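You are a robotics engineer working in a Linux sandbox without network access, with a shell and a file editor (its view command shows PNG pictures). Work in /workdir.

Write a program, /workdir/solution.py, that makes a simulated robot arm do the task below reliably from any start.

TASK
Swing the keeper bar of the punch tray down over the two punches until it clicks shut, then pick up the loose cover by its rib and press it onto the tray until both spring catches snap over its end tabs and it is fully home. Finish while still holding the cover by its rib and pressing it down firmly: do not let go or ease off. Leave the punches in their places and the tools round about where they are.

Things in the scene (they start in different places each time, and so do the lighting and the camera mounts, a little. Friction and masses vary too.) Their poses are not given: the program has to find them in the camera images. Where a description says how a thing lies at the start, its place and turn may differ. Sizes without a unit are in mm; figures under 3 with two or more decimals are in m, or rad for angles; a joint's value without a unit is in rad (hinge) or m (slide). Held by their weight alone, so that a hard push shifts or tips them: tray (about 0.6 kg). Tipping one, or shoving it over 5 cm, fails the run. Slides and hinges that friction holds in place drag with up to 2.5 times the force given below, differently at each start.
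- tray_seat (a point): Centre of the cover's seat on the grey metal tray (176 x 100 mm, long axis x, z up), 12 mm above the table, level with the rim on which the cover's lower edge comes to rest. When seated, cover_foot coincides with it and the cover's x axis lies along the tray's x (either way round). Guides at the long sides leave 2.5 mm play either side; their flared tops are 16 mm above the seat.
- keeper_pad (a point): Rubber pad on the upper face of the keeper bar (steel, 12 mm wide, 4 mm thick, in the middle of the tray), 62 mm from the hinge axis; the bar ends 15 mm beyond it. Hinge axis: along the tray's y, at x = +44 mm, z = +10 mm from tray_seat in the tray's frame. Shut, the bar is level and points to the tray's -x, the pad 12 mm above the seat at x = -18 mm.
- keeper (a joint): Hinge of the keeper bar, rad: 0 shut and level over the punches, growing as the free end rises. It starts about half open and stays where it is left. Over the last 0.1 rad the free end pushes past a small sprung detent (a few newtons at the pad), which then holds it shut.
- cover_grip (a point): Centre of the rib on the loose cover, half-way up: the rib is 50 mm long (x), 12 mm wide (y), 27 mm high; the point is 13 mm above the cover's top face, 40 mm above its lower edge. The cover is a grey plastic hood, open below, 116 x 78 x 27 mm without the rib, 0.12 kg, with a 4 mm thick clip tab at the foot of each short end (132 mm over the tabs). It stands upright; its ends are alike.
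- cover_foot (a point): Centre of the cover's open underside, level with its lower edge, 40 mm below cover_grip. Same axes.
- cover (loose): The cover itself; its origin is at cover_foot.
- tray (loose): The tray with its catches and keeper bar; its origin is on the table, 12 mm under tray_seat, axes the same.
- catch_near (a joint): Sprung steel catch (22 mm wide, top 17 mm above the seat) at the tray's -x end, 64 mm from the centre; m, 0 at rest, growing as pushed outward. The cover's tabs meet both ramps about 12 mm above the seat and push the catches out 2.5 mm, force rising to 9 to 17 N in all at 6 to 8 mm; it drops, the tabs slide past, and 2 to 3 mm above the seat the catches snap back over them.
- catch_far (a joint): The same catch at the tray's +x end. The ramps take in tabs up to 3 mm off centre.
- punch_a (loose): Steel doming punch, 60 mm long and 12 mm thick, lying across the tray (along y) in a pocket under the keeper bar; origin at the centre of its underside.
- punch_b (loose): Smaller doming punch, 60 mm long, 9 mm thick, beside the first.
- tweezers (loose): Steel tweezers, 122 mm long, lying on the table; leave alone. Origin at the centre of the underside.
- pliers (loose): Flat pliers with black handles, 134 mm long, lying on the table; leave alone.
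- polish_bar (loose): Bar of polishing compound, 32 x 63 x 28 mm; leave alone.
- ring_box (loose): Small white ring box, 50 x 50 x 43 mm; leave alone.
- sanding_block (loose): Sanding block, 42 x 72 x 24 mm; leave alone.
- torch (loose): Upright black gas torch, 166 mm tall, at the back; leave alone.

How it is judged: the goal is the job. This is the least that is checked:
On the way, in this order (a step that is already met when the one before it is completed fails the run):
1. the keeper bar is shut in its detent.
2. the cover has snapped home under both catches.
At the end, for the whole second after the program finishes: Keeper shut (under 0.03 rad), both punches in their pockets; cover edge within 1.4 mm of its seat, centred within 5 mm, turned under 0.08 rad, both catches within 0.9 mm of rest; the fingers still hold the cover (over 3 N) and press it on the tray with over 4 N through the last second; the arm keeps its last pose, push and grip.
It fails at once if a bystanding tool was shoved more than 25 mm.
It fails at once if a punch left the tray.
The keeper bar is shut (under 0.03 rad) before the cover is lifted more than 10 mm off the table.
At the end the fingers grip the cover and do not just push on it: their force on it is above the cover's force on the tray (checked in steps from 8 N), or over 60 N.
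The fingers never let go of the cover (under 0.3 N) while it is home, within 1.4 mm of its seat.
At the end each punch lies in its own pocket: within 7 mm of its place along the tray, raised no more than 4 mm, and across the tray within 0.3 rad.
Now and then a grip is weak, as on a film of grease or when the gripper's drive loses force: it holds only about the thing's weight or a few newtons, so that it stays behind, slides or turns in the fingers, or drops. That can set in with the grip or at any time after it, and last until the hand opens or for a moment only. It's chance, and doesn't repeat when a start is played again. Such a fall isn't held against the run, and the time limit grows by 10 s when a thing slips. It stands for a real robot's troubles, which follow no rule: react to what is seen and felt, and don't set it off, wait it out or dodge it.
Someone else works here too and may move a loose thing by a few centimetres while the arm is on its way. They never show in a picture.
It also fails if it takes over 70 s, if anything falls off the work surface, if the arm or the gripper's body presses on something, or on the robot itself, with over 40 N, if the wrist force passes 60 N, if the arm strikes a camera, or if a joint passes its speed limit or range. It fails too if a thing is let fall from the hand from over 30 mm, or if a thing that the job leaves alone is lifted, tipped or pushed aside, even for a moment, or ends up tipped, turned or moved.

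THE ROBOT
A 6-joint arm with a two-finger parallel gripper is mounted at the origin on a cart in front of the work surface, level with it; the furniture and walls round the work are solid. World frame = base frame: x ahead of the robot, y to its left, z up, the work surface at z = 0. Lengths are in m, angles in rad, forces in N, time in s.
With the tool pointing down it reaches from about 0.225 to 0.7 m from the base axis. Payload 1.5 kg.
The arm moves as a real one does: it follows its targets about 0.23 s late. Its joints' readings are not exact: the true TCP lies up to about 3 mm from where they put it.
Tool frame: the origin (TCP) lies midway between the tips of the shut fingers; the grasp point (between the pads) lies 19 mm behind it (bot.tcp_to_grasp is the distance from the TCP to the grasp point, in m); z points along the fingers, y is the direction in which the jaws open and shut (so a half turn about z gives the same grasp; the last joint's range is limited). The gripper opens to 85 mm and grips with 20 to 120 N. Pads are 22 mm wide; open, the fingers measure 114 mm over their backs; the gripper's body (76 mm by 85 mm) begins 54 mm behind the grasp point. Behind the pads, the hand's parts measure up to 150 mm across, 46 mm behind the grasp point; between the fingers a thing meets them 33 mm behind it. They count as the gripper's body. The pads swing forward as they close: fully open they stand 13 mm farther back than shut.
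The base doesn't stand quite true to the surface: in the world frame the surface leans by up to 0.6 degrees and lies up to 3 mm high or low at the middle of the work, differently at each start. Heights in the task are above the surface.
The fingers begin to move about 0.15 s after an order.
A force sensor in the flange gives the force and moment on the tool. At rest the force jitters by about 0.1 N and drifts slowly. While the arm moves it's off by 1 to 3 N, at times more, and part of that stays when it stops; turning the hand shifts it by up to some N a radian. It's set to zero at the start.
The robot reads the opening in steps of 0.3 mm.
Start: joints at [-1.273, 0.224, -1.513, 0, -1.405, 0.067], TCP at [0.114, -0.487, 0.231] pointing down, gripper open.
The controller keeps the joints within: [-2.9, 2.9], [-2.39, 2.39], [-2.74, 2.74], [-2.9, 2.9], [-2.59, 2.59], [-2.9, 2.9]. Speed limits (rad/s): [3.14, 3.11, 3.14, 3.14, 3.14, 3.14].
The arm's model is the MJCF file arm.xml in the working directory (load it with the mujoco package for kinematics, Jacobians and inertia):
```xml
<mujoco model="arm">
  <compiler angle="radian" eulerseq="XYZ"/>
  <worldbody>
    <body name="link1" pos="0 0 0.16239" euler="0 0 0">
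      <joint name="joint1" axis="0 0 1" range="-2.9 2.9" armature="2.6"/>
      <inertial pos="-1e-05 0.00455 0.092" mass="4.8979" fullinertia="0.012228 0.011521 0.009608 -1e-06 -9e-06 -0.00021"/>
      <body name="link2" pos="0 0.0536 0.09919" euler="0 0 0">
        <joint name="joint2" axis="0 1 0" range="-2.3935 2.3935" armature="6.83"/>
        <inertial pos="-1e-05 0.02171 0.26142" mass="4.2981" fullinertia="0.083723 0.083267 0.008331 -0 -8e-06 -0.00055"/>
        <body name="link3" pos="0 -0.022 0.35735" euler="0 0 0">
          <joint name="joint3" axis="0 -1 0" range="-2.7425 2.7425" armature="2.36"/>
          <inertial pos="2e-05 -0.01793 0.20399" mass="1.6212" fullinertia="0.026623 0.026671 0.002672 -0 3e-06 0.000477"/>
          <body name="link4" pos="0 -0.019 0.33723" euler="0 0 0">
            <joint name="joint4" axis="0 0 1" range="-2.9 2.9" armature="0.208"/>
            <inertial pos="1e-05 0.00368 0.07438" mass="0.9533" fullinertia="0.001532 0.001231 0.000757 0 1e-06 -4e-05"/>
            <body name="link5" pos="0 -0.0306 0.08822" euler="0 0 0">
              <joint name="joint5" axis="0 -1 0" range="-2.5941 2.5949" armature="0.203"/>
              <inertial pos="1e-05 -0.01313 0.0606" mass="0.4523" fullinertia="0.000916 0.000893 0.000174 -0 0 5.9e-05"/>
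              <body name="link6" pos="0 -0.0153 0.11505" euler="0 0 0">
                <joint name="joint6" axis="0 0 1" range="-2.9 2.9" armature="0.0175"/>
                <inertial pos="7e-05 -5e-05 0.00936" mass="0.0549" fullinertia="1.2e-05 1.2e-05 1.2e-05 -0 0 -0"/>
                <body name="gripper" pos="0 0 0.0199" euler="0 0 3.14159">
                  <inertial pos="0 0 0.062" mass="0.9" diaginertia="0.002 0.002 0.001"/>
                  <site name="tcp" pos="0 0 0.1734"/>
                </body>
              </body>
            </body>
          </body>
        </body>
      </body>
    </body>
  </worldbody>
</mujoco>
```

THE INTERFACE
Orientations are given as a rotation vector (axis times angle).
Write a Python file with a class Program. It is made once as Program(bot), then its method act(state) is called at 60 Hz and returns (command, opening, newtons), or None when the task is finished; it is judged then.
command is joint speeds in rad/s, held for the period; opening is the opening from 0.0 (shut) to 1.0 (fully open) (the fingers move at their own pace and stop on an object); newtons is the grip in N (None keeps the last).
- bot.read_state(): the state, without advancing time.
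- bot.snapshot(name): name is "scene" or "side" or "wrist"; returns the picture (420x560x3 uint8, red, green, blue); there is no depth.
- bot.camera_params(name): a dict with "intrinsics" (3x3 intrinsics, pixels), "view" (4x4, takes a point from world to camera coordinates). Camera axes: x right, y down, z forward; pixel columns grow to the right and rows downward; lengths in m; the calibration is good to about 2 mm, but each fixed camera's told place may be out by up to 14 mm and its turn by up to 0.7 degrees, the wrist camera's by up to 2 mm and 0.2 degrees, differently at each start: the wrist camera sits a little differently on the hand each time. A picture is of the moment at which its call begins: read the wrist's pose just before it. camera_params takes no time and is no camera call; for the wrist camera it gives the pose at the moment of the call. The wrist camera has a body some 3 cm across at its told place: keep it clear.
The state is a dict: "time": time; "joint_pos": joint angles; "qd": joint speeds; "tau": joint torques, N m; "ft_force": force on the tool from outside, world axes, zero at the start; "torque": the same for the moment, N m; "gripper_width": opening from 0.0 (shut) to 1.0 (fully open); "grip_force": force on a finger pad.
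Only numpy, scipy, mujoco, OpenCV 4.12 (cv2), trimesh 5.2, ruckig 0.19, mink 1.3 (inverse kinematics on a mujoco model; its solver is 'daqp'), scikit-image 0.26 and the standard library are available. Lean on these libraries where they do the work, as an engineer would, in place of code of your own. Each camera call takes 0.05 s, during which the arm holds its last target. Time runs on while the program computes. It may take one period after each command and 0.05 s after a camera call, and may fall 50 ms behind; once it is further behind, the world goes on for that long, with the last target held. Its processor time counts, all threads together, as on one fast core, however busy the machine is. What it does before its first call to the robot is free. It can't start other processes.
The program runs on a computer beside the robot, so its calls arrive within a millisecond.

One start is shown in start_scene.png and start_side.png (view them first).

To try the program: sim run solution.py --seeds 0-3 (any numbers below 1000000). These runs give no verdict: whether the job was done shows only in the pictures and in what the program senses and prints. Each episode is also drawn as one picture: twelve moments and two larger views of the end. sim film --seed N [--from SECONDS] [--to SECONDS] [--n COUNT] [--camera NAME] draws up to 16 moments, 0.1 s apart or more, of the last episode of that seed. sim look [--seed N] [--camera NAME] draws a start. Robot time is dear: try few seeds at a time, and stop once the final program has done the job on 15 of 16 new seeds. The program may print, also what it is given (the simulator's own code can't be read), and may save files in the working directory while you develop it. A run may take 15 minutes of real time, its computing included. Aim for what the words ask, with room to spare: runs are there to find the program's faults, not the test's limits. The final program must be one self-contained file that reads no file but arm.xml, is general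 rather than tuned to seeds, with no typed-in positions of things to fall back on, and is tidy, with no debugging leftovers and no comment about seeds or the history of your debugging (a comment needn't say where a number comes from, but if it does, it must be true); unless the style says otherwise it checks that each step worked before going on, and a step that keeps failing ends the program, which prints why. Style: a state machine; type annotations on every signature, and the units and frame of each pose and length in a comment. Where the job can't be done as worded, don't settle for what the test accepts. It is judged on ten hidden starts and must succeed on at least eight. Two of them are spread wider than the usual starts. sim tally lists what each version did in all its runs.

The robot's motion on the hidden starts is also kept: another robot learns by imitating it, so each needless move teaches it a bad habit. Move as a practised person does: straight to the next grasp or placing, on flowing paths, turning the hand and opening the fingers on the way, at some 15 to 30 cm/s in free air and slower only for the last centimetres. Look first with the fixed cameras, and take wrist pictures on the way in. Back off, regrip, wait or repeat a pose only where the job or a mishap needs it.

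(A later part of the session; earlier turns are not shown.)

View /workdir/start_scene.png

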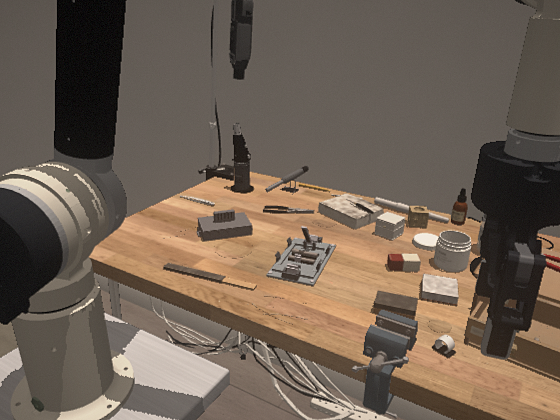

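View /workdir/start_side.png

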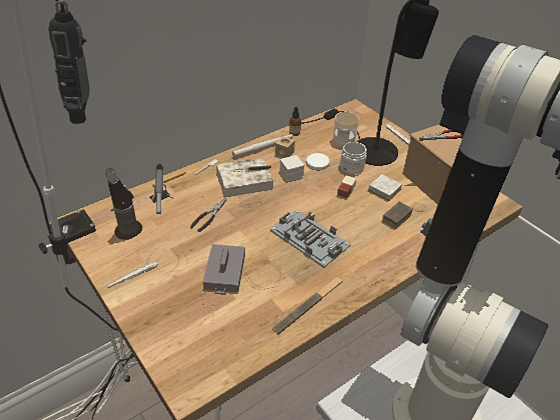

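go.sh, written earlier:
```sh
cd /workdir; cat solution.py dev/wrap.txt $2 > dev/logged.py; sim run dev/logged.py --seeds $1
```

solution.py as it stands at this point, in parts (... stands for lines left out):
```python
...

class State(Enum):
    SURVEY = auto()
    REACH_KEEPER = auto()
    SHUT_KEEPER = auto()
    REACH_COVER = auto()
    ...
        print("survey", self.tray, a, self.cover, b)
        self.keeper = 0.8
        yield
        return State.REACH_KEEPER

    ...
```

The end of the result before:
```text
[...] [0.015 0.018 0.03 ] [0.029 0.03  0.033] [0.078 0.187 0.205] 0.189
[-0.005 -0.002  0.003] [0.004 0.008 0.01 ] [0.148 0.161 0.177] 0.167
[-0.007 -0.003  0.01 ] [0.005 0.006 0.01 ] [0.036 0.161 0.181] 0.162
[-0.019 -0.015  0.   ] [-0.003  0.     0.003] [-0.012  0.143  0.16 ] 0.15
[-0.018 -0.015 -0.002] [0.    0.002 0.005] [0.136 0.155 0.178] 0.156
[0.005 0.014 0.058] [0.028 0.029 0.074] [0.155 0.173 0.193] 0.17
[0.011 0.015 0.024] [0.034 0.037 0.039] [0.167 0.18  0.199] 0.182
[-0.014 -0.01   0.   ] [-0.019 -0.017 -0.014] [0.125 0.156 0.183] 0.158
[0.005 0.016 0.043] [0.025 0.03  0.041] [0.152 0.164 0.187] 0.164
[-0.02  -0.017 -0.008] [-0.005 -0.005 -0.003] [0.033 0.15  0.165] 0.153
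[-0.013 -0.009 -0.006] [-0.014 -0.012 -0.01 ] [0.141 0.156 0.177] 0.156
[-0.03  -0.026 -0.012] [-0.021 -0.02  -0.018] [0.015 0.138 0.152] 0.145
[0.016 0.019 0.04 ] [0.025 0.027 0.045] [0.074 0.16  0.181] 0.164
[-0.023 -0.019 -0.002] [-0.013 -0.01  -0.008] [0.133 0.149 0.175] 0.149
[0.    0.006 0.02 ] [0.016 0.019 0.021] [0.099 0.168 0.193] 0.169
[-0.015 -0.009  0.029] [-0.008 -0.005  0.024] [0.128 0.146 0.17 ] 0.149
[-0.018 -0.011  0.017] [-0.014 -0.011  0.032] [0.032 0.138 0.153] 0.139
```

```bash
cd /workdir; cat > solution.py <<'E'
"""Shut the punch tray's keeper bar, then snap the cover onto the tray and keep pressing it.

The side camera gives a rough place for tray and cover; wrist pictures taken on the way in fix
them precisely, and the force sensor finishes each push.

Units: m, rad, N and s, and px in pictures. Frames:
  world  the robot's base frame.
  tray   origin on the table under the seat's centre, x towards the keeper's hinge, z up.
  cover  origin at cover_foot, x along the rib, z up.
  hand   the tool frame turned half round its x axis: origin at the TCP, z up the fingers.
A "pose" is [x, y, z, roll, pitch, yaw] and a "frame" is its 4x4 matrix; both are in the world
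frame unless a comment says otherwise.
"""
from __future__ import annotations

from collections import Counter, deque
from collections.abc import Callable, Generator
from dataclasses import dataclass
from enum import Enum, auto
from typing import Any

import cv2
import mink
import mujoco
import numpy as np
import ruckig
from scipy.optimize import differential_evolution, least_squares
from scipy.spatial.transform import Rotation

Array = np.ndarray

# Tray geometry: m, tray frame.
PLATE_TOP = 0.006
SEAT_Z = 0.012
HINGE_X, HINGE_Z = 0.044, 0.022
OUTER_RAIL_XS, RAIL_Z = (0.0225, -0.0195), 0.012   # black pocket rails, not symmetric in x
# Keeper bar: m, out from the hinge axis; BAR_FACE is from the axis up to the bar's upper face.
PAD_RADIUS, PUSH_RADIUS, BAR_LENGTH, BAR_FACE = 0.062, 0.066, 0.077, 0.002
# Heights of the cover's foot above the seat, m.
RAMP_HEIGHT, GUIDE_HEIGHT = 0.012, 0.017
# Cover geometry: m, cover frame.
COVER_TOP, RIB_TOP = 0.027, 0.054
# Gripper: m, hand frame.
STROKE = 0.085
FINGER_HALF_WIDTH = 0.011
TIP_GAP = 0.002                 # fingertips above the cover's top face while gripping
GRASP_OPENING = 0.045
EMPTY_WIDTH = 0.005             # a narrower reading means that the rib is not between the fingers
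HAND_TO_TOOL = np.diag([1.0, -1.0, -1.0, 1.0])
# Forces, N.
SQUEEZE, WEAK_SQUEEZE = 80.0, 40.0
KEEPER_FORCE, PRESS_FORCE, BUMP_FORCE = 9.0, 25.0, 7.0
# Heights of the TCP above the table, m.
KEEPER_HOVER, COVER_HOVER, CARRY_HOVER, SEARCH_HOVER = 0.125, 0.100, 0.092, 0.150
# Speeds, m/s.
TRAVEL_SPEED, LIFT_SPEED, DESCENT_SPEED, PUSH_SPEED = 0.28, 0.20, 0.13, 0.016
# Times, s.
DT = 1 / 60
LOOK_INTERVAL = 0.3
TIME_LIMIT = 66.0
MAX_TRIES = 6                   # entries into any one state


# ------------------------------------------------------------------------------------ geometry

def to_frame(pose: Array) -> Array:
    frame = np.eye(4)
    frame[:3, :3], frame[:3, 3] = Rotation.from_euler("xyz", pose[3:]).as_matrix(), pose[:3]
    return frame


def to_pose(frame: Array) -> Array:
    return np.r_[frame[:3, 3], Rotation.from_matrix(frame[:3, :3]).as_euler("xyz")]


def apply(frame: Array, points: Array) -> Array:
    return points @ frame[:3, :3].T + frame[:3, 3]


def facing(pose: Array, yaw: float) -> Array:
    """The pose, turned by half turns about its own z so that its yaw is nearest to `yaw`."""
    turns = round((yaw - pose[5]) / np.pi)
    return np.r_[pose[:3], (-1.0) ** turns * pose[3:5], pose[5] + turns * np.pi]


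def within_wrist_range(pose: Array, yaw: float) -> Array:
    """Like `facing`, but keeps the last joint clear of its limits."""
    outward = np.arctan2(pose[1], pose[0])
    return facing(pose, float(np.clip(yaw, outward - 0.9, outward + 0.9)))


def keeper_point(angle: Array | float, radius: Array | float, y: Array | float = 0.0) -> Array:
    """Points on the keeper's upper face (m, tray frame) at hinge angle `angle`."""
    cos, sin = np.cos(angle), np.sin(angle)
    return np.stack(np.broadcast_arrays(HINGE_X - radius * cos + BAR_FACE * sin, y,
                                        HINGE_Z + radius * sin + BAR_FACE * cos), axis=-1)


@dataclass(frozen=True)
class Box:
    """A thing's outer shape (m, own frame), standing on z = 0."""
    half_x: float
    half_y: float
    height: float
    end_gap: tuple[float, float]    # range of |y| in which fittings break the ends' outline
    side_gap: tuple[float, float]   # range of |x| in which fittings break the sides' outline

    def corners(self, margin: float = 0.0) -> Array:
        return np.array([(sx * (self.half_x + margin), sy * (self.half_y + margin), z)
                         for sx in (-1, 1) for sy in (-1, 1) for z in (0.0, self.height)])

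    def outline(self, eye: Array) -> tuple[Array, Array]:
        """Points on the outline as seen from `eye`, and their outward normals (own frame)."""
        points, normals = [], []
        halves = (self.half_x, self.half_y)
        for axis, (low, high) in enumerate((self.end_gap, self.side_gap)):
            reach = halves[1 - axis] - 0.004
            along = np.linspace(-reach, reach, int(2 * reach / 0.0025))
            along = along[(np.abs(along) < low) | (np.abs(along) >= high)]
            for sign in (-1, 1):
                edge = np.zeros((len(along), 3))
                edge[:, axis], edge[:, 1 - axis] = sign * halves[axis], along
                edge[:, 2] = 0.0 if sign * eye[axis] > halves[axis] else self.height
                points.append(edge)
                normals.append(np.tile(sign * np.eye(3)[axis], (len(along), 1)))
        return np.vstack(points), np.vstack(normals)


TRAY = Box(0.088, 0.050, PLATE_TOP, end_gap=(0.0, 0.022), side_gap=(0.018, 0.052))
COVER = Box(0.058, 0.039, COVER_TOP, end_gap=(0.0, 0.015), side_gap=(0.0, 0.0))


# -------------------------------------------------------------------------------------- vision

# How far a fit may leave its first guess: standard deviations of the pose, m and rad.
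ON_TABLE = np.array([0.01, 0.01, 0.005, 1e-4, 1e-4, 0.1])
IN_HAND = np.array([0.01, 0.01, 0.01, 0.01, 0.05, 0.03])
FALLEN = np.array([0.01, 0.01, 0.01, 0.1, 0.1, 0.1])


class View:
    """A picture with its camera, split into the layers that the fits use."""

    def __init__(self, image: Array, params: dict[str, Array]) -> None:
        self.camera = np.asarray(params["intrinsics"]) @ np.asarray(params["view"])[:3]
        self.eye = np.linalg.inv(params["view"])[:3, 3]     # m, world
        red, green, blue = cv2.split(image.astype(np.float32))
        self.light = red + green + blue + 20
        self.shade = np.log(self.light)
        warmth = (red - blue) / self.light                  # much the same in and out of shadow
        sparse = warmth[::8, ::8]
        bench = float(np.median(sparse[sparse > 0.08])) if np.any(sparse > 0.08) else 0.16
        self.wood = np.clip(1 + (warmth - bench) / 0.16, -0.5, 1.5)     # 0 on grey, 1 on wood
        self.clear = np.ones_like(warmth)                   # 0 where something is in the way
        self.backdrop = np.zeros_like(warmth)               # 1 where the tray is behind the cover

    def project(self, points: Array) -> Array:
        """Pixels of world points."""
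        rays = points @ self.camera[:, :3].T + self.camera[:, 3]
        return rays[..., :2] / np.maximum(rays[..., 2:], 0.01)

    @staticmethod
    def sample(layer: Array, pixels: Array) -> Array:
        """The layer's values at the pixels; 0 outside the picture."""
        grid = pixels.astype(np.float32).reshape(len(pixels), -1, 2)
        return cv2.remap(layer, grid, None, cv2.INTER_LINEAR).reshape(pixels.shape[:-1])

    def paint(self, layer: Array, points: Array, value: float) -> None:
        """Fill the convex hull of world points."""
        cv2.fillConvexPoly(layer, cv2.convexHull(self.project(points).round().astype(np.int32)), value)

    def hide(self, frame: Array, box: Box) -> None:
        self.paint(self.clear, apply(frame, box.corners(0.002)), 0.0)

    def hide_hand(self, hand: Array, width: float) -> None:
        """Mask the fingers and their links (m, hand frame) at the opening `width`."""
        finger, links = (width / 2 - 0.003, width / 2 + 0.020, 0.0), (-0.003, 0.1, 0.042)
        for side in (-1, 1):
            for inner, outer, low in (finger, links):
                block = [(x, side * y, z) for x in (-0.02, 0.012) for y in (inner, outer) for z in (low, 0.08)]
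                self.paint(self.clear, apply(hand, np.array(block)), 0.0)


def search(view: View, box: Box, centre: Array, reach: tuple[float, float], yaws: Array) -> tuple[Array, float]:
    """Rough pose and score (up to 1) of a level grey box on wood, within `reach` (m, world x and y) of `centre`."""
    cell = 0.003    # m, of the top-down grid onto which the picture is resampled
    plane = centre[2] + box.height
    half = int((np.hypot(box.half_x, box.half_y) + 0.025) / cell)
    nx, ny = (int(r / cell) + half for r in reach)
    grid = np.full((2 * ny + 1, 2 * nx + 1, 3), plane)
    grid[..., 0] = centre[0] + cell * np.arange(-nx, nx + 1)
    grid[..., 1] = centre[1] + cell * np.arange(-ny, ny + 1)[:, None]
    pixels = view.project(grid)
    grey = np.clip(4 * (0.5 - view.sample(view.wood, pixels)), -1, 1) * view.sample(view.clear, pixels)
    disc = cv2.getStructuringElement(cv2.MORPH_ELLIPSE, (7, 7))
    best, best_score = centre, -np.inf
    for yaw in yaws:
        rays = apply(to_frame(np.r_[centre[:3], 0, 0, yaw]), box.corners()) - view.eye
        flat = (view.eye + rays * (plane - view.eye[2]) / rays[:, 2:] - centre[:3])[:, :2]
        inside = np.zeros((2 * half + 1, 2 * half + 1), np.uint8)
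        cv2.fillConvexPoly(inside, cv2.convexHull((16 * (flat / cell + half)).round().astype(np.int32)), 1, shift=4)
        rim, ring = inside - cv2.erode(inside, disc), cv2.dilate(inside, disc) - inside
        template = 0.3 * rim / rim.sum() + 0.2 * inside / inside.sum() - 0.5 * ring / ring.sum()
        _, score, _, (col, row) = cv2.minMaxLoc(cv2.matchTemplate(grey, template.astype(np.float32), cv2.TM_CCORR))
        if score > best_score:
            best, best_score = np.r_[grid[row + half, col + half, :2], centre[2], 0, 0, yaw], score
    return best, best_score


def find_edges(view: View, box: Box, pose: Array, span: int) -> tuple[Array, Array, Array, int]:
    """Look up to `span` px either side of the box's expected outline for the real one.

    Returns the outline points that were found (m, own frame), their pixels, the outline's normals
    in the picture, and the number of points that were in view.
    """
    frame = to_frame(pose)
    points, normals = box.outline(apply(np.linalg.inv(frame), view.eye))
    pixels = view.project(apply(frame, points))
    tangent = view.project(apply(frame, points + 0.001 * np.cross(normals, (0, 0, 1)))) - pixels
    outward = view.project(apply(frame, points + 0.001 * normals)) - pixels
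    across = tangent[:, ::-1] * (1, -1) / np.linalg.norm(tangent, axis=1, keepdims=True)
    across *= np.sign(np.sum(across * outward, axis=1, keepdims=True))
    steps = np.arange(-span - 2, span + 2.1, 0.5)
    lines = pixels[:, None] + across[:, None] * steps[:, None]
    seen = view.sample(view.clear, lines).min(axis=1) > 0.99
    wood, light, shade = (view.sample(layer, lines) for layer in (view.wood, view.light, view.shade))

    def rise(values: Array) -> Array:
        return (values[:, 8:] - values[:, :-8] + values[:, 6:-2] - values[:, 2:-6]) / 2

    # Against wood an edge is a step in colour. Against the tray it is a step in brightness, a rising
    # one where the outline is the foot of a wall, as the walls are dark.
    on_grey = view.sample(view.backdrop, lines[:, span * 2 + 6, None]) > 0.5
    contrast = np.where(points[:, 2:] == 0, rise(shade), np.abs(rise(shade)))
    nearness = 1 - 0.5 * np.abs(steps[4:-4]) / span
    strength = np.where(on_grey, np.tanh(contrast / 0.15) * nearness + 0.05 * contrast, rise(wood))
    start = strength.argmax(axis=1)
    window = np.take_along_axis(np.where(on_grey, light, wood * light), start[:, None] + np.arange(9), axis=1)
    jump = window[:, -1:] - window[:, :1]
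    share = np.clip((window - window[:, :1]) * jump / (jump ** 2 + 1), -0.2, 1.2)
    offset = steps[start + 8] - np.trapezoid(share, dx=0.5, axis=1)
    found = seen & (strength.max(axis=1) > 0.4)
    return points[found], (pixels + across * offset[:, None])[found], across[found], int(seen.sum())


def refine(view: View, box: Box, guess: Array, sigma: Array) -> Array | None:
    """The pose that fits the box's outline to the picture, or None if the fit is poor or loose."""
    def misfit(change: Array) -> Array:
        moved = view.project(apply(to_frame(guess + change * sigma), points))
        return np.r_[np.sum((moved - pixels) * across, axis=1), change]

    change = np.zeros(6)
    for span in (9, 4, 2):
        points, pixels, across, seen = find_edges(view, box, guess + change * sigma, span)
        if len(points) < 25:
            return None
        fit = least_squares(misfit, change, loss="soft_l1", f_scale=0.4, ftol=1e-3, max_nfev=12)
        change = fit.x
    spread = np.sqrt(np.diag(np.linalg.inv(fit.jac.T @ fit.jac + 1e-3 * np.eye(6)))) * sigma
    matched = np.sum(np.abs(fit.fun[:-6]) < 0.7) / seen
    return guess + change * sigma if matched > 0.6 and spread[:2].max() < 0.002 else None


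def track(view: View, box: Box, guess: Array) -> Array | None:
    """Pose of a box that stands on the table within some centimetres of `guess`."""
    rough, _ = search(view, box, guess, (0.08, 0.08), guess[5] + np.linspace(-0.56, 0.56, 15))
    return refine(view, box, rough, ON_TABLE)


def find_fallen_cover(view: View, guess: Array, table: float) -> Array | None:
    """Pose of a cover near `guess` that may lie askew on the tray; `table` is the table's world z.

    Its top face is sought as a plain grey rectangle with an edge all round.
    """
    slopes = [cv2.Sobel(cv2.GaussianBlur(layer, (0, 0), 0.8), cv2.CV_32F, dx, 1 - dx) / 8
              for layer in (view.shade, 0.25 * view.wood) for dx in (1, 0)]
    slopes = np.where(np.hypot(*slopes[:2]) > np.hypot(*slopes[2:]), slopes[:2], slopes[2:])
    steep, sector = np.hypot(*slopes) > 0.03, np.arctan2(slopes[1], slopes[0]) * 8 / np.pi
    near_edge = np.stack([np.exp(-cv2.distanceTransform(
        (~(steep & (np.abs((sector - k + 4) % 8 - 4) < 0.8))).astype(np.uint8), cv2.DIST_L2, 3) / 3) for k in range(8)])
    plain = cv2.blur((~steep & (view.wood < 0.5)).astype(np.float32), (5, 5)) ** 2
    near_edge, plain = (np.where(view.clear > 0, layer, 0.6) for layer in (near_edge, plain))

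    top = np.array([(sx * COVER.half_x, sy * COVER.half_y, COVER_TOP) for sx, sy in ((1, 1), (-1, 1), (-1, -1), (1, -1))])
    border = np.linspace(top, np.roll(top, -1, axis=0), 14, axis=1)[:, 1:-1].reshape(-1, 3)
    face = [(x, y, COVER_TOP) for x in np.linspace(-0.053, 0.053, 11) for y in np.linspace(-0.034, 0.034, 8)
            if abs(x) > 0.04 or abs(y) > 0.018]
    model = np.vstack([border, face])

    def cost(poses: Array) -> Array:
        turns = Rotation.from_euler("xyz", poses[3:].T).as_matrix()
        pixels = view.project(model @ turns.transpose(0, 2, 1) + poses[:3].T[:, None])
        sides = pixels[:, :len(border)].reshape(len(pixels), 4, -1, 2)
        run = sides[:, :, -1] - sides[:, :, 0]
        sectors = (np.arctan2(run[..., 1], run[..., 0]) * 8 / np.pi + 4).round().astype(int) % 8
        cols, rows = (pixels[..., i].round().astype(int).clip(0, plain.shape[1 - i] - 1) for i in (0, 1))
        edges = near_edge[sectors.repeat(sides.shape[2], axis=1), rows[:, :len(border)], cols[:, :len(border)]]
        return -edges.mean(axis=1) - 1.5 * plain[rows[:, len(border):], cols[:, len(border):]].mean(axis=1)

    middle = np.r_[guess[:2], table + 0.016, 0, 0, guess[5]]
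    reach = np.array([0.07, 0.07, 0.019, 0.45, 0.35, 0.8])
    best = differential_evolution(cost, np.c_[middle - reach, middle + reach], strategy="randtobest1bin", popsize=30,
                                  maxiter=110, recombination=0.9, tol=0.004, polish=False, vectorized=True,
                                  updating="deferred")
    return refine(view, COVER, best.x, FALLEN)


def orient_tray(view: View, tray: Array) -> Array:
    """The tray's pose the right way round: the way in which its rails fall on black."""
    rails = np.array([[(x, y, RAIL_Z) for y in np.linspace(-0.026, 0.026, 14)] for x in OUTER_RAIL_XS])
    ways = [facing(tray, tray[5] + turn) for turn in (0, np.pi)]
    shades = [view.sample(view.shade, view.project(apply(to_frame(way), rails))).mean() for way in ways]
    return ways[int(np.argmin(shades))]


def keeper_angle(view: View, tray: Array) -> float | None:
    """The hinge angle at which the black pad lies between two stretches of bright bar, if in view."""
    angles = np.arange(-0.1, 1.4, 0.01)[:, None, None]

    def brightness(offsets: Array) -> Array:
        points = keeper_point(angles, PAD_RADIUS + offsets[:, None], np.linspace(-0.004, 0.004, 5))
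        pixels = view.project(apply(to_frame(tray), points))
        in_view = view.sample(view.clear, pixels).min(axis=(1, 2)) > 0.99
        return np.where(in_view, view.sample(view.shade, pixels).mean(axis=(1, 2)), np.nan)

    bar = np.minimum(*(brightness(side * np.linspace(0.0085, 0.0125, 4)) for side in (-1, 1)))
    contrast = np.nan_to_num(bar - brightness(np.linspace(-0.0075, 0.0075, 9)))
    return float(angles.flat[contrast.argmax()]) if contrast.max() > 0.6 else None


# -------------------------------------------------------------------------------------- motion

class Profile:
    """A jerk-limited motion whose goal may change at any time."""

    def __init__(self, start: Array, acceleration: list[float], jerk: list[float],
                 synchronization: ruckig.Synchronization) -> None:
        size = len(start)
        self.planner = ruckig.Ruckig(size, DT)
        self.input, self.output = ruckig.InputParameter(size), ruckig.OutputParameter(size)
        self.input.current_position = list(start)
        self.input.max_acceleration, self.input.max_jerk = acceleration, jerk
        self.synchronization = synchronization
        self.aim(start, [0.1] * size)

    def aim(self, goal: Array, speeds: list[float]) -> None:
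        self.goal, self.remaining = goal, np.inf    # remaining: s until the goal is reached
        self.input.control_interface = ruckig.ControlInterface.Position
        self.input.synchronization = self.synchronization
        self.input.target_position, self.input.max_velocity = list(goal), speeds
        self.input.target_velocity = [0.0] * len(goal)

    def run(self, velocity: list[float]) -> None:
        self.input.control_interface = ruckig.ControlInterface.Velocity
        self.input.target_velocity = velocity

    def step(self) -> Array:
        try:
            self.planner.update(self.input, self.output)
        except ruckig.RuckigError:
            self.input.synchronization = ruckig.Synchronization.No
            self.planner.update(self.input, self.output)
        self.output.pass_to_input(self.input)
        self.remaining = max(self.output.trajectory.duration - self.output.time, 0.0)
        return np.array(self.output.new_position)


class Arm:
    """Turns goals for the hand's pose into joint speeds.

    Height and travel are planned apart, so that rising, travelling and descending blend into one
    another. Corrections ride on top of the travel and leave its plan undisturbed.
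    """
    LEVEL = [0, 1, 3, 4, 5]     # the parts of a pose other than its height

    def __init__(self, model: mujoco.MjModel, joints: Array) -> None:
        self.commanded, self.measured = mink.Configuration(model, joints.copy()), mink.Configuration(model)
        self.task = mink.FrameTask("tcp", "site", position_cost=1.0, orientation_cost=0.3, lm_damping=0.01)
        self.limits = [mink.ConfigurationLimit(model, min_distance_from_limits=0.05),
                       mink.VelocityLimit(model, {f"joint{i}": 2.2 for i in range(1, 7)})]
        self.target = to_pose(self.hand_frame(joints))      # the commanded pose, which the hand trails
        acceleration, jerk = [0.7, 0.7, 3.0, 3.0, 4.0], [4.0, 4.0, 20.0, 20.0, 25.0]
        self.travel = Profile(self.target[self.LEVEL], acceleration, jerk, ruckig.Synchronization.Phase)
        self.trim = Profile(np.zeros(5), acceleration, jerk, ruckig.Synchronization.No)
        self.height = Profile(self.target[2:3], [0.9], [10.0], ruckig.Synchronization.No)
        self.remaining = 0.0    # s until travel and corrections are over

    def hand_frame(self, joints: Array) -> Array:
        self.measured.update(joints)
        return self.measured.get_transform_frame_to_world("tcp", "site").as_matrix() @ HAND_TO_TOOL

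    def move_over(self, pose: Array) -> None:
        """Travel to the pose, leaving the height alone."""
        way = np.abs(pose[:2] - self.target[:2]) + 1e-9
        per_axis = TRAVEL_SPEED * way.max() / np.linalg.norm(way)
        self.travel.aim(pose[self.LEVEL] - self.trim.goal, [per_axis, per_axis, 0.8, 0.8, 1.4])
        self.remaining = np.inf

    def correct(self, pose: Array) -> None:
        """Shift the end of the current travel to the pose."""
        self.trim.aim(pose[self.LEVEL] - self.travel.goal, [0.12, 0.12, 0.5, 0.5, 0.8])

    def move_to_height(self, z: float, speed: float = LIFT_SPEED) -> None:
        self.height.aim(np.array([z]), [speed])

    def sink(self, speed: float) -> None:
        self.height.run([-speed])

    def braking_speed(self, z: float, final: float) -> float:
        """The descent speed from which the hand slows to `final` by world height `z`."""
        room = max(self.target[2] - z, 0.0)
        return min(DESCENT_SPEED, final + 7.0 * room)

    def step(self) -> Array:
        self.target[self.LEVEL] = self.travel.step() + self.trim.step()
        self.target[2] = self.height.step()[0]
        self.remaining = max(self.travel.remaining, self.trim.remaining)
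        self.task.set_target(mink.SE3.from_matrix(to_frame(self.target) @ HAND_TO_TOOL))
        speeds = mink.solve_ik(self.commanded, [self.task], DT, "daqp", damping=1e-6, limits=self.limits)
        self.commanded.integrate_inplace(speeds, DT)
        return speeds


# ------------------------------------------------------------------------------- state machine

class State(Enum):
    SURVEY = auto()
    REACH_KEEPER = auto()
    SHUT_KEEPER = auto()
    LEAVE_KEEPER = auto()
    REACH_COVER = auto()
    GRASP = auto()
    LIFT = auto()
    CARRY = auto()
    PRESS = auto()
    HOLD = auto()
    DONE = auto()
    # Entered only after a mishap.
    FIND_COVER = auto()
    REGRIP = auto()
    RENEW_GRIP = auto()


class Failure(Exception):
    """The job cannot go on; the message says why."""


Step = Generator[None, None, State]     # yields once per control period, returns the next state


class Program:
    """The state machine. Each state is the method of the same name."""

    def __init__(self, bot: Any) -> None:
        model = mujoco.MjModel.from_xml_path("arm.xml")
        cv2.setNumThreads(1)
        self.bot = bot
        self.arm = Arm(model, np.array(bot.read_state()["joint_pos"]))
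        self.opening = STROKE               # m, commanded
        # Sensed anew in each period.
        self.time = 0.0
        self.hand = self.arm.target.copy()  # pose
        self.width, self.grip = STROKE, 0.0     # m between the fingers, N on a pad
        self.push = 0.0                     # N, upward on the hand since the last tare
        self.forces: deque[float] = deque(maxlen=30)
        self.force_zero = 0.0
        # Known about the scene.
        self.tray, self.cover = np.zeros(6), np.zeros(6)    # poses
        self.keeper: float | None = None    # rad, hinge angle
        self.held = np.eye(4)               # the cover's frame in the hand frame
        self.touch_offset = 0.0             # m, felt height less seen height
        self.fallen = False                 # the cover may lie askew
        self.slipped = False                # the cover has shifted in the present grip
        self.looked = -np.inf               # s, time of the last wrist picture
        self.state = State.SURVEY
        self.machine = self.run()

    def act(self, state: dict[str, Any]) -> tuple[Array, float, float] | None:
        self.time = state["time"]
        self.hand = to_pose(self.arm.hand_frame(state["joint_pos"]))
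        self.width, self.grip = state["gripper_width"] * STROKE, state["grip_force"]
        self.forces.append(state["ft_force"][2])
        self.push = float(np.mean(list(self.forces)[-2:])) - self.force_zero
        try:
            if self.time > TIME_LIMIT:
                raise Failure("out of time")
            next(self.machine)
        except StopIteration:
            return None
        except Failure as failure:
            print(f"Gave up in {self.state.name}: {failure}.")
            return None
        return self.arm.step(), self.opening / STROKE, SQUEEZE

    def run(self) -> Generator[None, None, None]:
        entries: Counter[State] = Counter()
        while self.state is not State.DONE:
            entries[self.state] += 1
            if entries[self.state] > MAX_TRIES:
                raise Failure(f"this step has been tried {MAX_TRIES} times")
            self.state = yield from getattr(self, self.state.name.lower())()
        print(f"Done after {self.time:.1f} s: the cover is home, pressed with {self.push:.0f} N.")

    def mishap(self, what: str, remedy: State) -> State:
        print(f"{self.time:.1f} s: {what}; going to {remedy.name}.")
        return remedy

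    # ---- sensing

    def tare(self) -> None:
        self.force_zero, self.push = float(np.median(self.forces)), 0.0

    def look(self) -> tuple[View, Array]:
        """A wrist picture and the hand's frame at that moment."""
        state, params = self.bot.read_state(), self.bot.camera_params("wrist")
        view = View(self.bot.snapshot("wrist"), params)
        hand = self.arm.hand_frame(state["joint_pos"])
        view.hide_hand(hand, state["gripper_width"] * STROKE)
        self.looked = state["time"]
        return view, hand

    def mark_tray(self, view: View) -> None:
        view.paint(view.backdrop, apply(to_frame(self.tray), TRAY.corners()), 1.0)

    def see_keeper(self) -> bool:
        """Update the tray's pose and, if the pad shows, the keeper's angle."""
        view, _ = self.look()
        tray = track(view, TRAY, self.tray)
        if tray is None:
            return False
        if self.keeper is None:
            tray = orient_tray(view, tray)
            self.cover[2] = tray[2]
        angle = keeper_angle(view, tray)
        self.tray, self.keeper = tray, self.keeper if angle is None else angle
        return self.keeper is not None

    def see_cover(self) -> bool:
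        """Update the pose of the loose cover."""
        view, _ = self.look()
        if self.fallen:
            self.mark_tray(view)
            cover = refine(view, COVER, self.cover, FALLEN)
        else:
            view.hide(to_frame(self.tray), TRAY)
            cover = track(view, COVER, self.cover)
        if cover is not None:
            self.cover = cover
        return cover is not None

    def see_held(self, view: View, hand: Array) -> bool:
        """Update the cover's place in the hand, and note a slip."""
        self.mark_tray(view)
        cover = refine(view, COVER, to_pose(hand @ self.held), IN_HAND)
        view.backdrop[:] = 0
        if cover is None:
            return False
        self.held = np.linalg.inv(hand) @ to_frame(cover)
        held = to_pose(self.held)
        sag = -held[2] - (COVER_TOP + TIP_GAP + self.touch_offset)
        self.slipped = sag > 0.006 or abs(held[0]) > 0.012 or abs(held[4]) > 0.1
        return True

    def see_seat(self) -> bool:
        """Update the tray's pose from what shows of it past the held cover."""
        view, hand = self.look()
        self.see_held(view, hand)
        view.hide(hand @ self.held, COVER)
        tray = track(view, TRAY, self.tray)
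        if tray is not None:
            self.tray = tray
        return tray is not None

    def dropped(self) -> bool:
        return self.width < EMPTY_WIDTH

    # ---- goals for the hand (poses)

    def keeper_pose(self, z: float) -> Array:
        """Where the shut fingers' leading edge meets the keeper's pad when that is at world height `z`."""
        steepest = min((0.9 if self.keeper is None else self.keeper) + 0.15, 1.4)
        rise = (z - self.tray[2] - HINGE_Z - BAR_FACE) / PUSH_RADIUS
        edge = keeper_point(np.arcsin(np.clip(rise, 0, np.sin(steepest))), PUSH_RADIUS)
        point = apply(to_frame(self.tray), edge + (FINGER_HALF_WIDTH, 0, 0))
        return facing(np.r_[point, 0, 0, self.tray[5]], self.arm.travel.goal[-1])

    def grasp_pose(self) -> Array:
        point = apply(to_frame(self.cover), np.array([0, 0, COVER_TOP + TIP_GAP + self.touch_offset]))
        return np.r_[point, self.cover[3:]]

    def seat_pose(self) -> Array:
        """Where the held cover is home. A slight tilt in the hand is the table's lean, and is kept."""
        held = to_pose(self.held)
        held[3:5] = 0.0, held[4] if abs(held[4]) > 0.02 else 0.0
        seat = np.r_[self.tray[:2], self.tray[2] + SEAT_Z, 0, 0, self.tray[5]]
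        seat = within_wrist_range(seat, self.arm.travel.goal[-1])
        return facing(to_pose(to_frame(seat) @ np.linalg.inv(to_frame(held))), seat[5])

    def seat_gap(self) -> float:
        """Height of the held cover's foot above the seat, m."""
        return float(self.hand[2] - self.seat_pose()[2])

    # ---- shared moves

    def approach(self, observe: Callable[[], bool], goal: Callable[[], Array], gate: Callable[[], float],
                 interrupted: Callable[[], bool] = lambda: False) -> Generator[None, None, bool]:
        """Home in on a goal with wrist pictures and descend to the world height `gate`.

        Above the gate the hand is clear of the thing. It passes only if a last picture there finds
        the thing still in place. Returns False if the thing is not seen or on an interruption.
        """
        sighted, sinking, misses = False, False, 0
        while not interrupted():
            near = np.linalg.norm(self.hand[:2] - goal()[:2]) < 0.12
            due = near and not sinking and self.time > self.looked + LOOK_INTERVAL
            at_gate = sinking and self.arm.target[2] < gate()
            if due or at_gate:
                before = goal()
                sighted = observe()
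                self.arm.correct(goal())
                if at_gate:
                    if sighted and np.linalg.norm(goal()[:2] - before[:2]) < 0.004:
                        self.tare()
                        return True
                    sinking = False
                    self.arm.move_to_height(gate())
                misses += not sighted and self.arm.remaining == 0
                if misses > 2:
                    break
            yield
            if sighted and not sinking and self.arm.remaining < 0.4:
                sinking = self.arm.target[2] > gate() + 0.015 or self.arm.remaining < 0.1
                if sinking:
                    self.arm.sink(DESCENT_SPEED)
        return False

    def rise_to(self, z: float, clear: float) -> Generator[None, None, None]:
        """Head for world height `z`, and return once the command has passed the height `clear`."""
        self.arm.move_to_height(z)
        while self.arm.target[2] < min(clear, z - 0.001):
            yield

    def lower_onto(self, z: float) -> Generator[None, None, bool]:
        """Lower the hand to world height `z`; False if it bumps into something first."""
        while self.hand[2] > z + 0.004 or self.arm.target[2] > z + 0.001:
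            if self.push > BUMP_FORCE:
                self.arm.move_to_height(self.hand[2])
                return self.hand[2] < z + 0.006
            self.arm.move_to_height(z, DESCENT_SPEED)
            yield
        return True

    def press_towards(self, force: float, stop: float) -> None:
        """Command one period of a push that ends at `force` on a hard stop expected at world height `stop`."""
        speed = min(self.arm.braking_speed(stop, 0.0), PUSH_SPEED, 0.0007 * (force + 8 - self.push))
        self.arm.sink(max(speed, 0.00035 * (force - self.push), 0.0))

    def wait_for(self, condition: Callable[[], bool], seconds: float) -> Generator[None, None, bool]:
        deadline = self.time + seconds
        while not condition() and self.time < deadline:
            yield
        return condition()

    # ---- states

    def survey(self) -> Step:
        """Find tray and cover roughly with a fixed camera, anywhere on the bench within reach."""
        bench, reach = np.array([0.51, 0, 0, 0, 0, 0]), (0.19, 0.36)
        yaws = np.linspace(-np.pi / 2, np.pi / 2, 24, endpoint=False)
        for name in ("side", "scene"):
            params = self.bot.camera_params(name)
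            view = View(self.bot.snapshot(name), params)
            self.tray, tray_score = search(view, TRAY, bench, reach, yaws)
            view.paint(view.wood, apply(to_frame(self.tray), TRAY.corners()), 0.7)
            self.cover, cover_score = search(view, COVER, bench, reach, yaws)
            yield
            if min(tray_score, cover_score) > 0.45:
                self.keeper, self.fallen = None, False
                return State.REACH_KEEPER
        raise Failure("neither fixed camera shows both the tray and the cover")

    def reach_keeper(self) -> Step:
        """Bring the shut fingers over the keeper's pad."""
        def goal() -> Array:
            return self.keeper_pose(np.inf)

        def above_bar() -> float:
            return self.tray[2] + HINGE_Z + BAR_LENGTH * np.sin(min(self.keeper + 0.1, 1.5)) + 0.012

        self.opening = 0.0
        hover = self.tray[2] + KEEPER_HOVER
        self.arm.move_over(facing(goal(), np.arctan2(self.tray[1], self.tray[0])))
        yield
        drop = self.arm.target[2] - hover
        self.arm.move_to_height(hover, max(drop / (self.arm.remaining + 0.2), 0.02) if drop > 0 else LIFT_SPEED)
        if (yield from self.approach(self.see_keeper, goal, above_bar)):
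            return State.SHUT_KEEPER
        return self.mishap("the wrist camera does not find the keeper", State.SURVEY)

    def shut_keeper(self) -> Step:
        """Follow the pad's arc down until the bar is felt to be on its stop."""
        stop = self.tray[2] + HINGE_Z + BAR_FACE    # world height of the shut pad
        while self.push < (KEEPER_FORCE if self.hand[2] < stop + 0.004 else 2 * KEEPER_FORCE):
            if self.arm.target[2] < stop - 0.010:
                break
            self.arm.correct(self.keeper_pose(self.arm.target[2] - 0.012))
            if self.arm.target[2] > stop + 0.001:
                self.arm.sink(self.arm.braking_speed(stop + 0.001, PUSH_SPEED))
            else:
                self.arm.sink(max(0.0008 * (KEEPER_FORCE + 4 - self.push), 0.0))
            yield
        offset = self.hand[2] - stop
        if self.push > KEEPER_FORCE and abs(offset) < 0.004:
            self.touch_offset, self.keeper = offset, 0.0
            return State.LEAVE_KEEPER
        yield from self.rise_to(self.tray[2] + KEEPER_HOVER, self.tray[2] + 0.1)
        return self.mishap("the keeper's stop was not felt where it should be", State.REACH_KEEPER)

    def leave_keeper(self) -> Step:
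        """Set off for the cover, and check in passing that the keeper has stayed shut."""
        yield from self.rise_to(self.tray[2] + COVER_HOVER, self.tray[2] + 0.036)
        self.opening = GRASP_OPENING
        self.cover = within_wrist_range(self.cover, self.arm.target[5])
        self.arm.move_over(self.grasp_pose())
        yield from self.wait_for(lambda: self.hand[2] > self.tray[2] + 0.075, 1.0)
        self.see_keeper()
        yield
        if self.keeper > 0.065:
            return self.mishap("the keeper is not shut", State.REACH_KEEPER)
        return State.REACH_COVER

    def reach_cover(self) -> Step:
        """Bring the open fingers down round the rib."""
        if not (yield from self.approach(self.see_cover, self.grasp_pose, lambda: self.cover[2] + RIB_TOP + 0.012)):
            return self.mishap("the wrist camera does not find the cover", State.FIND_COVER)
        if not (yield from self.lower_onto(self.grasp_pose()[2])):
            return self.mishap("the fingers bumped into something", State.FIND_COVER)
        return State.GRASP

    def grasp(self) -> Step:
        """Close on the rib, and check that it is there and firmly held."""
        self.opening = 0.0
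        yield from self.wait_for(lambda: self.grip > WEAK_SQUEEZE or self.dropped(), 0.8)
        if self.dropped():
            return self.mishap("the fingers closed on nothing", State.FIND_COVER)
        self.held = np.linalg.inv(to_frame(self.hand)) @ to_frame(self.cover)
        self.held[1, 3], self.slipped = 0.0, False      # the jaws centre the rib
        if self.grip < WEAK_SQUEEZE:
            return self.mishap("the grip is weak", State.REGRIP)
        error = self.hand - self.seat_pose()
        if np.all(np.abs(error) < (0.003, 0.0035, RAMP_HEIGHT + 0.003, 0.05, 0.05, 0.05)):
            return State.PRESS      # it already lies between the guides
        return State.LIFT

    def lift(self) -> Step:
        """Raise the cover, set off for the tray, and check that the cover comes along."""
        start = self.hand.copy()
        hover = max(self.tray[2] + CARRY_HOVER, start[2] + 0.035)
        yield from self.rise_to(hover, start[2] + 0.025)
        self.arm.move_over(self.seat_pose())
        yield from self.wait_for(lambda: self.hand[2] > start[2] + 0.009, 0.6)
        self.see_held(*self.look())
        yield
        if self.slipped and not self.dropped() and not self.fallen:
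            remedy = self.mishap("the cover slid in the fingers", State.REGRIP)
            self.arm.move_over(start)
            yield from self.lower_onto(start[2])
            return remedy
        return State.CARRY

    def carry(self) -> Step:
        """Bring the cover over the seat and start down."""
        self.arm.correct(self.seat_pose())
        if (yield from self.approach(self.see_seat, self.seat_pose,
                                     lambda: self.seat_pose()[2] + GUIDE_HEIGHT + 0.012, self.dropped)):
            return State.PRESS
        if self.dropped():
            return self.lost_cover()
        yield from self.rise_to(self.arm.target[2] + 0.04, np.inf)
        return self.mishap("the wrist camera does not find the tray", State.CARRY)

    def press(self) -> Step:
        """Push the cover down between the guides and through the catches until it stops."""
        home = self.seat_pose()[2]
        peak, snapped = 0.0, False
        while self.push < PRESS_FORCE - 4:
            gap = self.hand[2] - home
            if self.dropped():
                return self.lost_cover()
            if gap < -0.016 or (gap > GUIDE_HEIGHT - 0.002 and self.push > 2 * BUMP_FORCE):
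                break
            if (self.grip < WEAK_SQUEEZE or self.slipped) and RAMP_HEIGHT - 0.002 < gap < RAMP_HEIGHT + 0.002:
                self.cover = to_pose(to_frame(self.seat_pose()) @ self.held) + (0, 0, RAMP_HEIGHT, 0, 0, 0)
                self.cover[3:5], self.fallen = 0.0, True
                return self.mishap("the grip is not firm enough to press with", State.REGRIP)
            peak = max(peak, self.push)
            snapped |= peak > 7 and self.push < 0.4 * peak
            if self.arm.target[2] > home + GUIDE_HEIGHT - 0.002:
                self.arm.sink(self.arm.braking_speed(home + GUIDE_HEIGHT - 0.002, PUSH_SPEED))
            else:
                self.press_towards(PRESS_FORCE, home - 0.002)
            yield
        self.arm.sink(0.0)
        if not -0.008 < self.seat_gap() < 0.003:
            yield
            self.see_held(*self.look())
        if -0.008 < self.seat_gap() < (0.008 if snapped else 0.003):
            return State.HOLD
        remedy = self.mishap("the cover did not go home", State.CARRY)
        yield from self.rise_to(self.tray[2] + CARRY_HOVER, np.inf)
        return remedy

    def hold(self) -> Step:
        """Keep pressing, and finish once push and grip are both firm and steady."""
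        steady_since = self.time
        while self.time < steady_since + 0.3:
            self.press_towards(PRESS_FORCE, np.inf)
            if self.dropped() or self.seat_gap() < -0.012:
                raise Failure("the cover gave way under the fingers")
            if self.push < PRESS_FORCE - 5:
                steady_since = self.time
            elif self.grip < WEAK_SQUEEZE:
                return self.mishap("the grip has gone weak", State.RENEW_GRIP)
            yield
        return State.DONE

    def lost_cover(self) -> State:
        self.cover = facing(to_pose(to_frame(self.hand) @ self.held), self.hand[5])
        self.cover[2:5] = self.tray[2], 0.0, 0.0
        return self.mishap("the cover fell from the fingers", State.FIND_COVER)

    def find_cover(self) -> Step:
        """Look from higher up for a cover that is not where it was thought to be."""
        self.opening = GRASP_OPENING
        yield from self.rise_to(self.tray[2] + SEARCH_HOVER, self.tray[2] + 0.08)
        self.cover[2:5] = self.tray[2], 0.0, 0.0
        self.arm.move_over(self.cover)
        yield from self.wait_for(lambda: self.arm.remaining == 0 and self.hand[2] > self.tray[2] + 0.12, 3.0)
        for _ in range(3):
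            view, _ = self.look()
            rough, _ = search(view, COVER, self.cover, (0.14, 0.14), self.cover[5] + np.linspace(-1.5, 1.5, 31))
            self.mark_tray(view)
            cover = refine(view, COVER, rough, FALLEN)
            if cover is None:
                cover = find_fallen_cover(view, self.cover, self.tray[2])
            yield
            if cover is not None:
                self.fallen = bool(cover[2] > self.tray[2] + 0.005 or np.abs(cover[3:5]).max() > 0.06)
                self.cover = within_wrist_range(cover, self.arm.target[5])
                if not self.fallen:
                    self.cover[3:5] = 0.0
                self.arm.move_over(self.grasp_pose())
                return State.REACH_COVER
        raise Failure("the cover is nowhere to be seen with its rib up")

    def regrip(self) -> Step:
        """With the cover resting where it is known to be, open the fingers and take it afresh."""
        self.opening = 0.03
        self.arm.move_to_height(self.hand[2])
        yield from self.wait_for(lambda: self.width > 0.02, 1.0)
        self.tare()
        self.cover = facing(self.cover, self.arm.target[5])
        self.arm.move_over(self.grasp_pose())
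        yield from self.wait_for(lambda: self.arm.remaining < 0.1, 1.0)
        if not (yield from self.lower_onto(self.grasp_pose()[2])):
            return self.mishap("the fingers bumped into something", State.FIND_COVER)
        return State.GRASP

    def renew_grip(self) -> Step:
        """Open and close the fingers while their tips keep pressing the cover home."""
        for self.opening, reached in ((0.026, lambda: self.width > 0.02), (0.0, lambda: self.grip > WEAK_SQUEEZE)):
            deadline = self.time + 0.8
            while not reached() and self.time < deadline:
                self.press_towards(PRESS_FORCE - 5, np.inf)
                yield
        return State.HOLD
E
cat > dev/wrap.txt <<'E'


import pickle as _pk, time as _tm
np.set_printoptions(precision=4,suppress=True,linewidth=160)
class _Bot:
    def __init__(s,b): s.b=b; s.pics=[]; s.tcp_to_grasp=b.tcp_to_grasp
    def read_state(s): return s.b.read_state()
    def camera_params(s,n): return s.b.camera_params(n)
    def snapshot(s,n):
        st,p=s.b.read_state(),s.b.camera_params(n); im=s.b.snapshot(n); s.pics.append((n,st,p,im)); return im
_P=Program
def _f(a): return ' '.join('%.1f'%(1e3*x) for x in a)
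class Program(_P):
    def __init__(s,bot):
        super().__init__(_Bot(bot)); s._log=[]; s._name='dev/data/run_%d.pkl'%_tm.time_ns(); s._st=None; s._tr=[]
    def _save(s): _pk.dump((s._log,s.bot.pics),open(s._name,'wb'))
    def _pre(s,st): return st
    def _post(s,c): return c
    def see_keeper(s):
        r=super().see_keeper(); print('  %.2f keeper'%s.time,r,_f(s.tray[[0,1,2,5]]),s.keeper and round(s.keeper,2)); return r
    def see_cover(s):
        r=super().see_cover(); print('  %.2f cover'%s.time,r,_f(s.cover)); return r
    def see_held(s,*a):
        r=super().see_held(*a); print('  %.2f held'%s.time,r,_f(to_pose(s.held))); return r
    def see_seat(s):
        r=super().see_seat(); print('       seat',r,_f(s.tray[[0,1,2,5]])); return r
    def act(s,st):
        t=_tm.process_time()
        try: c=super().act(s._pre(st))
        except BaseException: s._save(); raise
        if c is not None: c=s._post(c)
        if s.state!=s._st:
            s._st=s.state; s._tr.append('%s %.1f'%(s.state.name,s.time))
            if s.state.name=='REACH_KEEPER': print('  survey',_f(s.tray[[0,1,5]]),'|',_f(s.cover[[0,1,5]]))
        s._log.append(dict(st=st,c=c,state=s.state.name,hand=s.hand.copy(),tgt=s.arm.target.copy(),f=np.array([s.push]),cpu=_tm.process_time()-t,tray=s.tray.copy(),cover=s.cover.copy(),held=s.held.copy()))
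        if c is None:
            s.look(); s._save(); print(', '.join(s._tr)); print('  touch %.1f gap %.1f grip %.0f xyerr %s'%(s.touch_offset*1e3,s.seat_gap()*1e3,s.grip,_f((s.hand-s.seat_pose())[:2])))
        return c
E
sh dev/go.sh 1-3
```

```text
seed 1: ran (12.83 s)
  peaks (forces smoothed over 0.04 s; joint_speed as a share of its limit): {'wrist_N': 29.69, 'joint_speed': 0.33}
  printed:
      survey 531.0 -180.0 261.8 | 591.0 216.0 -523.6
      2.05 keeper True 536.6 -175.4 0.4 277.5 0.76
      2.68 keeper True 537.2 -176.6 0.9 279.2 0.76
      4.43 keeper True 536.2 -176.9 0.6 279.7 0.02
      5.57 cover True 601.7 225.6 0.5 0.0 0.0 -561.6
      6.08 cover True 602.7 224.8 1.2 0.0 0.0 -559.4
      7.58 held True -0.2 0.0 -30.3 -2.3 10.3 1.1
      9.03 held True -0.2 0.1 -30.5 -1.9 4.0 -1.0
           seat False 536.2 -176.9 0.6 279.7
      9.35 held True -0.0 0.0 -30.2 -0.8 -1.9 -0.8
           seat True 536.2 -175.5 4.8 281.4
      9.67 held True 0.0 0.1 -30.3 -2.9 10.3 0.3
           seat True 536.3 -177.0 0.5 280.2
    Done after 11.5 s: the cover is home, pressed with 27 N.
    SURVEY 0.0, REACH_KEEPER 0.1, SHUT_KEEPER 2.7, LEAVE_KEEPER 3.7, REACH_COVER 4.5, GRASP 6.7, LIFT 7.1, CARRY 7.7, PRESS 9.7, HOLD 11.2, DONE 11.5
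      touch 0.2 gap 1.4 grip 83 xyerr 0.5 -0.5
seed 2: ran (13.22 s)
  peaks (forces smoothed over 0.04 s; joint_speed as a share of its limit): {'wrist_N': 26.8, 'joint_speed': 0.26}; upsets: ['cover was moved 19 mm at 6.0 s']
  printed:
      survey 510.0 243.0 -261.8 | 561.0 -42.0 -1047.2
      3.12 keeper True 492.9 233.0 0.9 -234.6 0.8
      3.77 keeper True 492.7 231.0 1.3 -235.9 0.8
      5.47 keeper True 490.7 231.4 2.2 -236.8 -0.0
      6.17 cover True 566.5 -70.1 -0.7 0.0 0.0 -1088.5
      6.83 cover True 565.9 -68.2 0.3 -0.0 -0.0 -1084.1
      8.27 held True -1.0 -1.5 -30.9 -2.6 3.9 -1.5
      9.37 held True -1.1 -1.5 -30.8 -1.0 5.9 -0.9
           seat False 490.7 231.4 2.2 -236.8
      9.68 held True -0.9 -1.3 -30.3 -1.7 -3.7 0.5
           seat True 489.9 232.3 2.1 -232.7
      10.03 held True -1.0 -1.5 -30.8 -2.3 3.5 -1.0
           seat True 490.6 231.7 1.2 -234.2
    Done after 11.9 s: the cover is home, pressed with 27 N.
    SURVEY 0.0, REACH_KEEPER 0.1, SHUT_KEEPER 3.8, LEAVE_KEEPER 4.8, REACH_COVER 5.5, GRASP 7.4, LIFT 7.8, CARRY 8.3, PRESS 10.0, HOLD 11.6, DONE 11.9
      touch 0.4 gap 0.9 grip 83 xyerr 1.5 0.6
seed 3: ran (13.58 s)
  peaks (forces smoothed over 0.04 s; joint_speed as a share of its limit): {'wrist_N': 22.91, 'joint_speed': 0.51}; upsets: ['cover was moved 25 mm at 1.7 s']
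  printed:
      survey 537.0 210.0 261.8 | 456.0 -78.0 1439.9
      3.10 keeper False 529.9 216.4 -1.2 270.9 None
      3.42 keeper True 530.4 215.4 -0.9 269.9 0.7
      3.98 keeper True 530.7 215.3 -0.5 267.8 0.7
      5.78 keeper True 529.8 215.6 -0.4 266.5 0.01
      6.53 cover False 456.0 -78.0 -0.9 0.0 0.0 1439.9
      6.83 cover True 438.4 -52.4 -1.3 -0.0 -0.0 1469.0
      7.48 cover True 438.0 -51.8 -1.6 -0.0 -0.0 1466.7
      8.92 held True -0.1 -1.4 -29.4 2.0 -6.3 0.1
      9.92 held True -0.1 -1.3 -29.5 1.4 -8.4 -0.4
           seat True 529.9 216.1 -0.8 270.4
      10.35 held True 0.1 -0.8 -27.6 2.7 33.3 -10.8
           seat True 529.8 215.4 -0.2 268.6
    Done after 12.2 s: the cover is home, pressed with 23 N.
    SURVEY 0.0, REACH_KEEPER 0.1, SHUT_KEEPER 4.0, LEAVE_KEEPER 5.1, REACH_COVER 5.8, GRASP 8.1, LIFT 8.5, CARRY 9.0, PRESS 10.3, HOLD 11.8, DONE 12.2
      touch -0.8 gap 2.2 grip 82 xyerr 2.4 0.5
seed 1 drawn, picture: /workdir/pics/film_6_1.png
seed 2 drawn, picture: /workdir/pics/film_6_2.png
seed 3 drawn, picture: /workdir/pics/film_6_3.png
3 run
```

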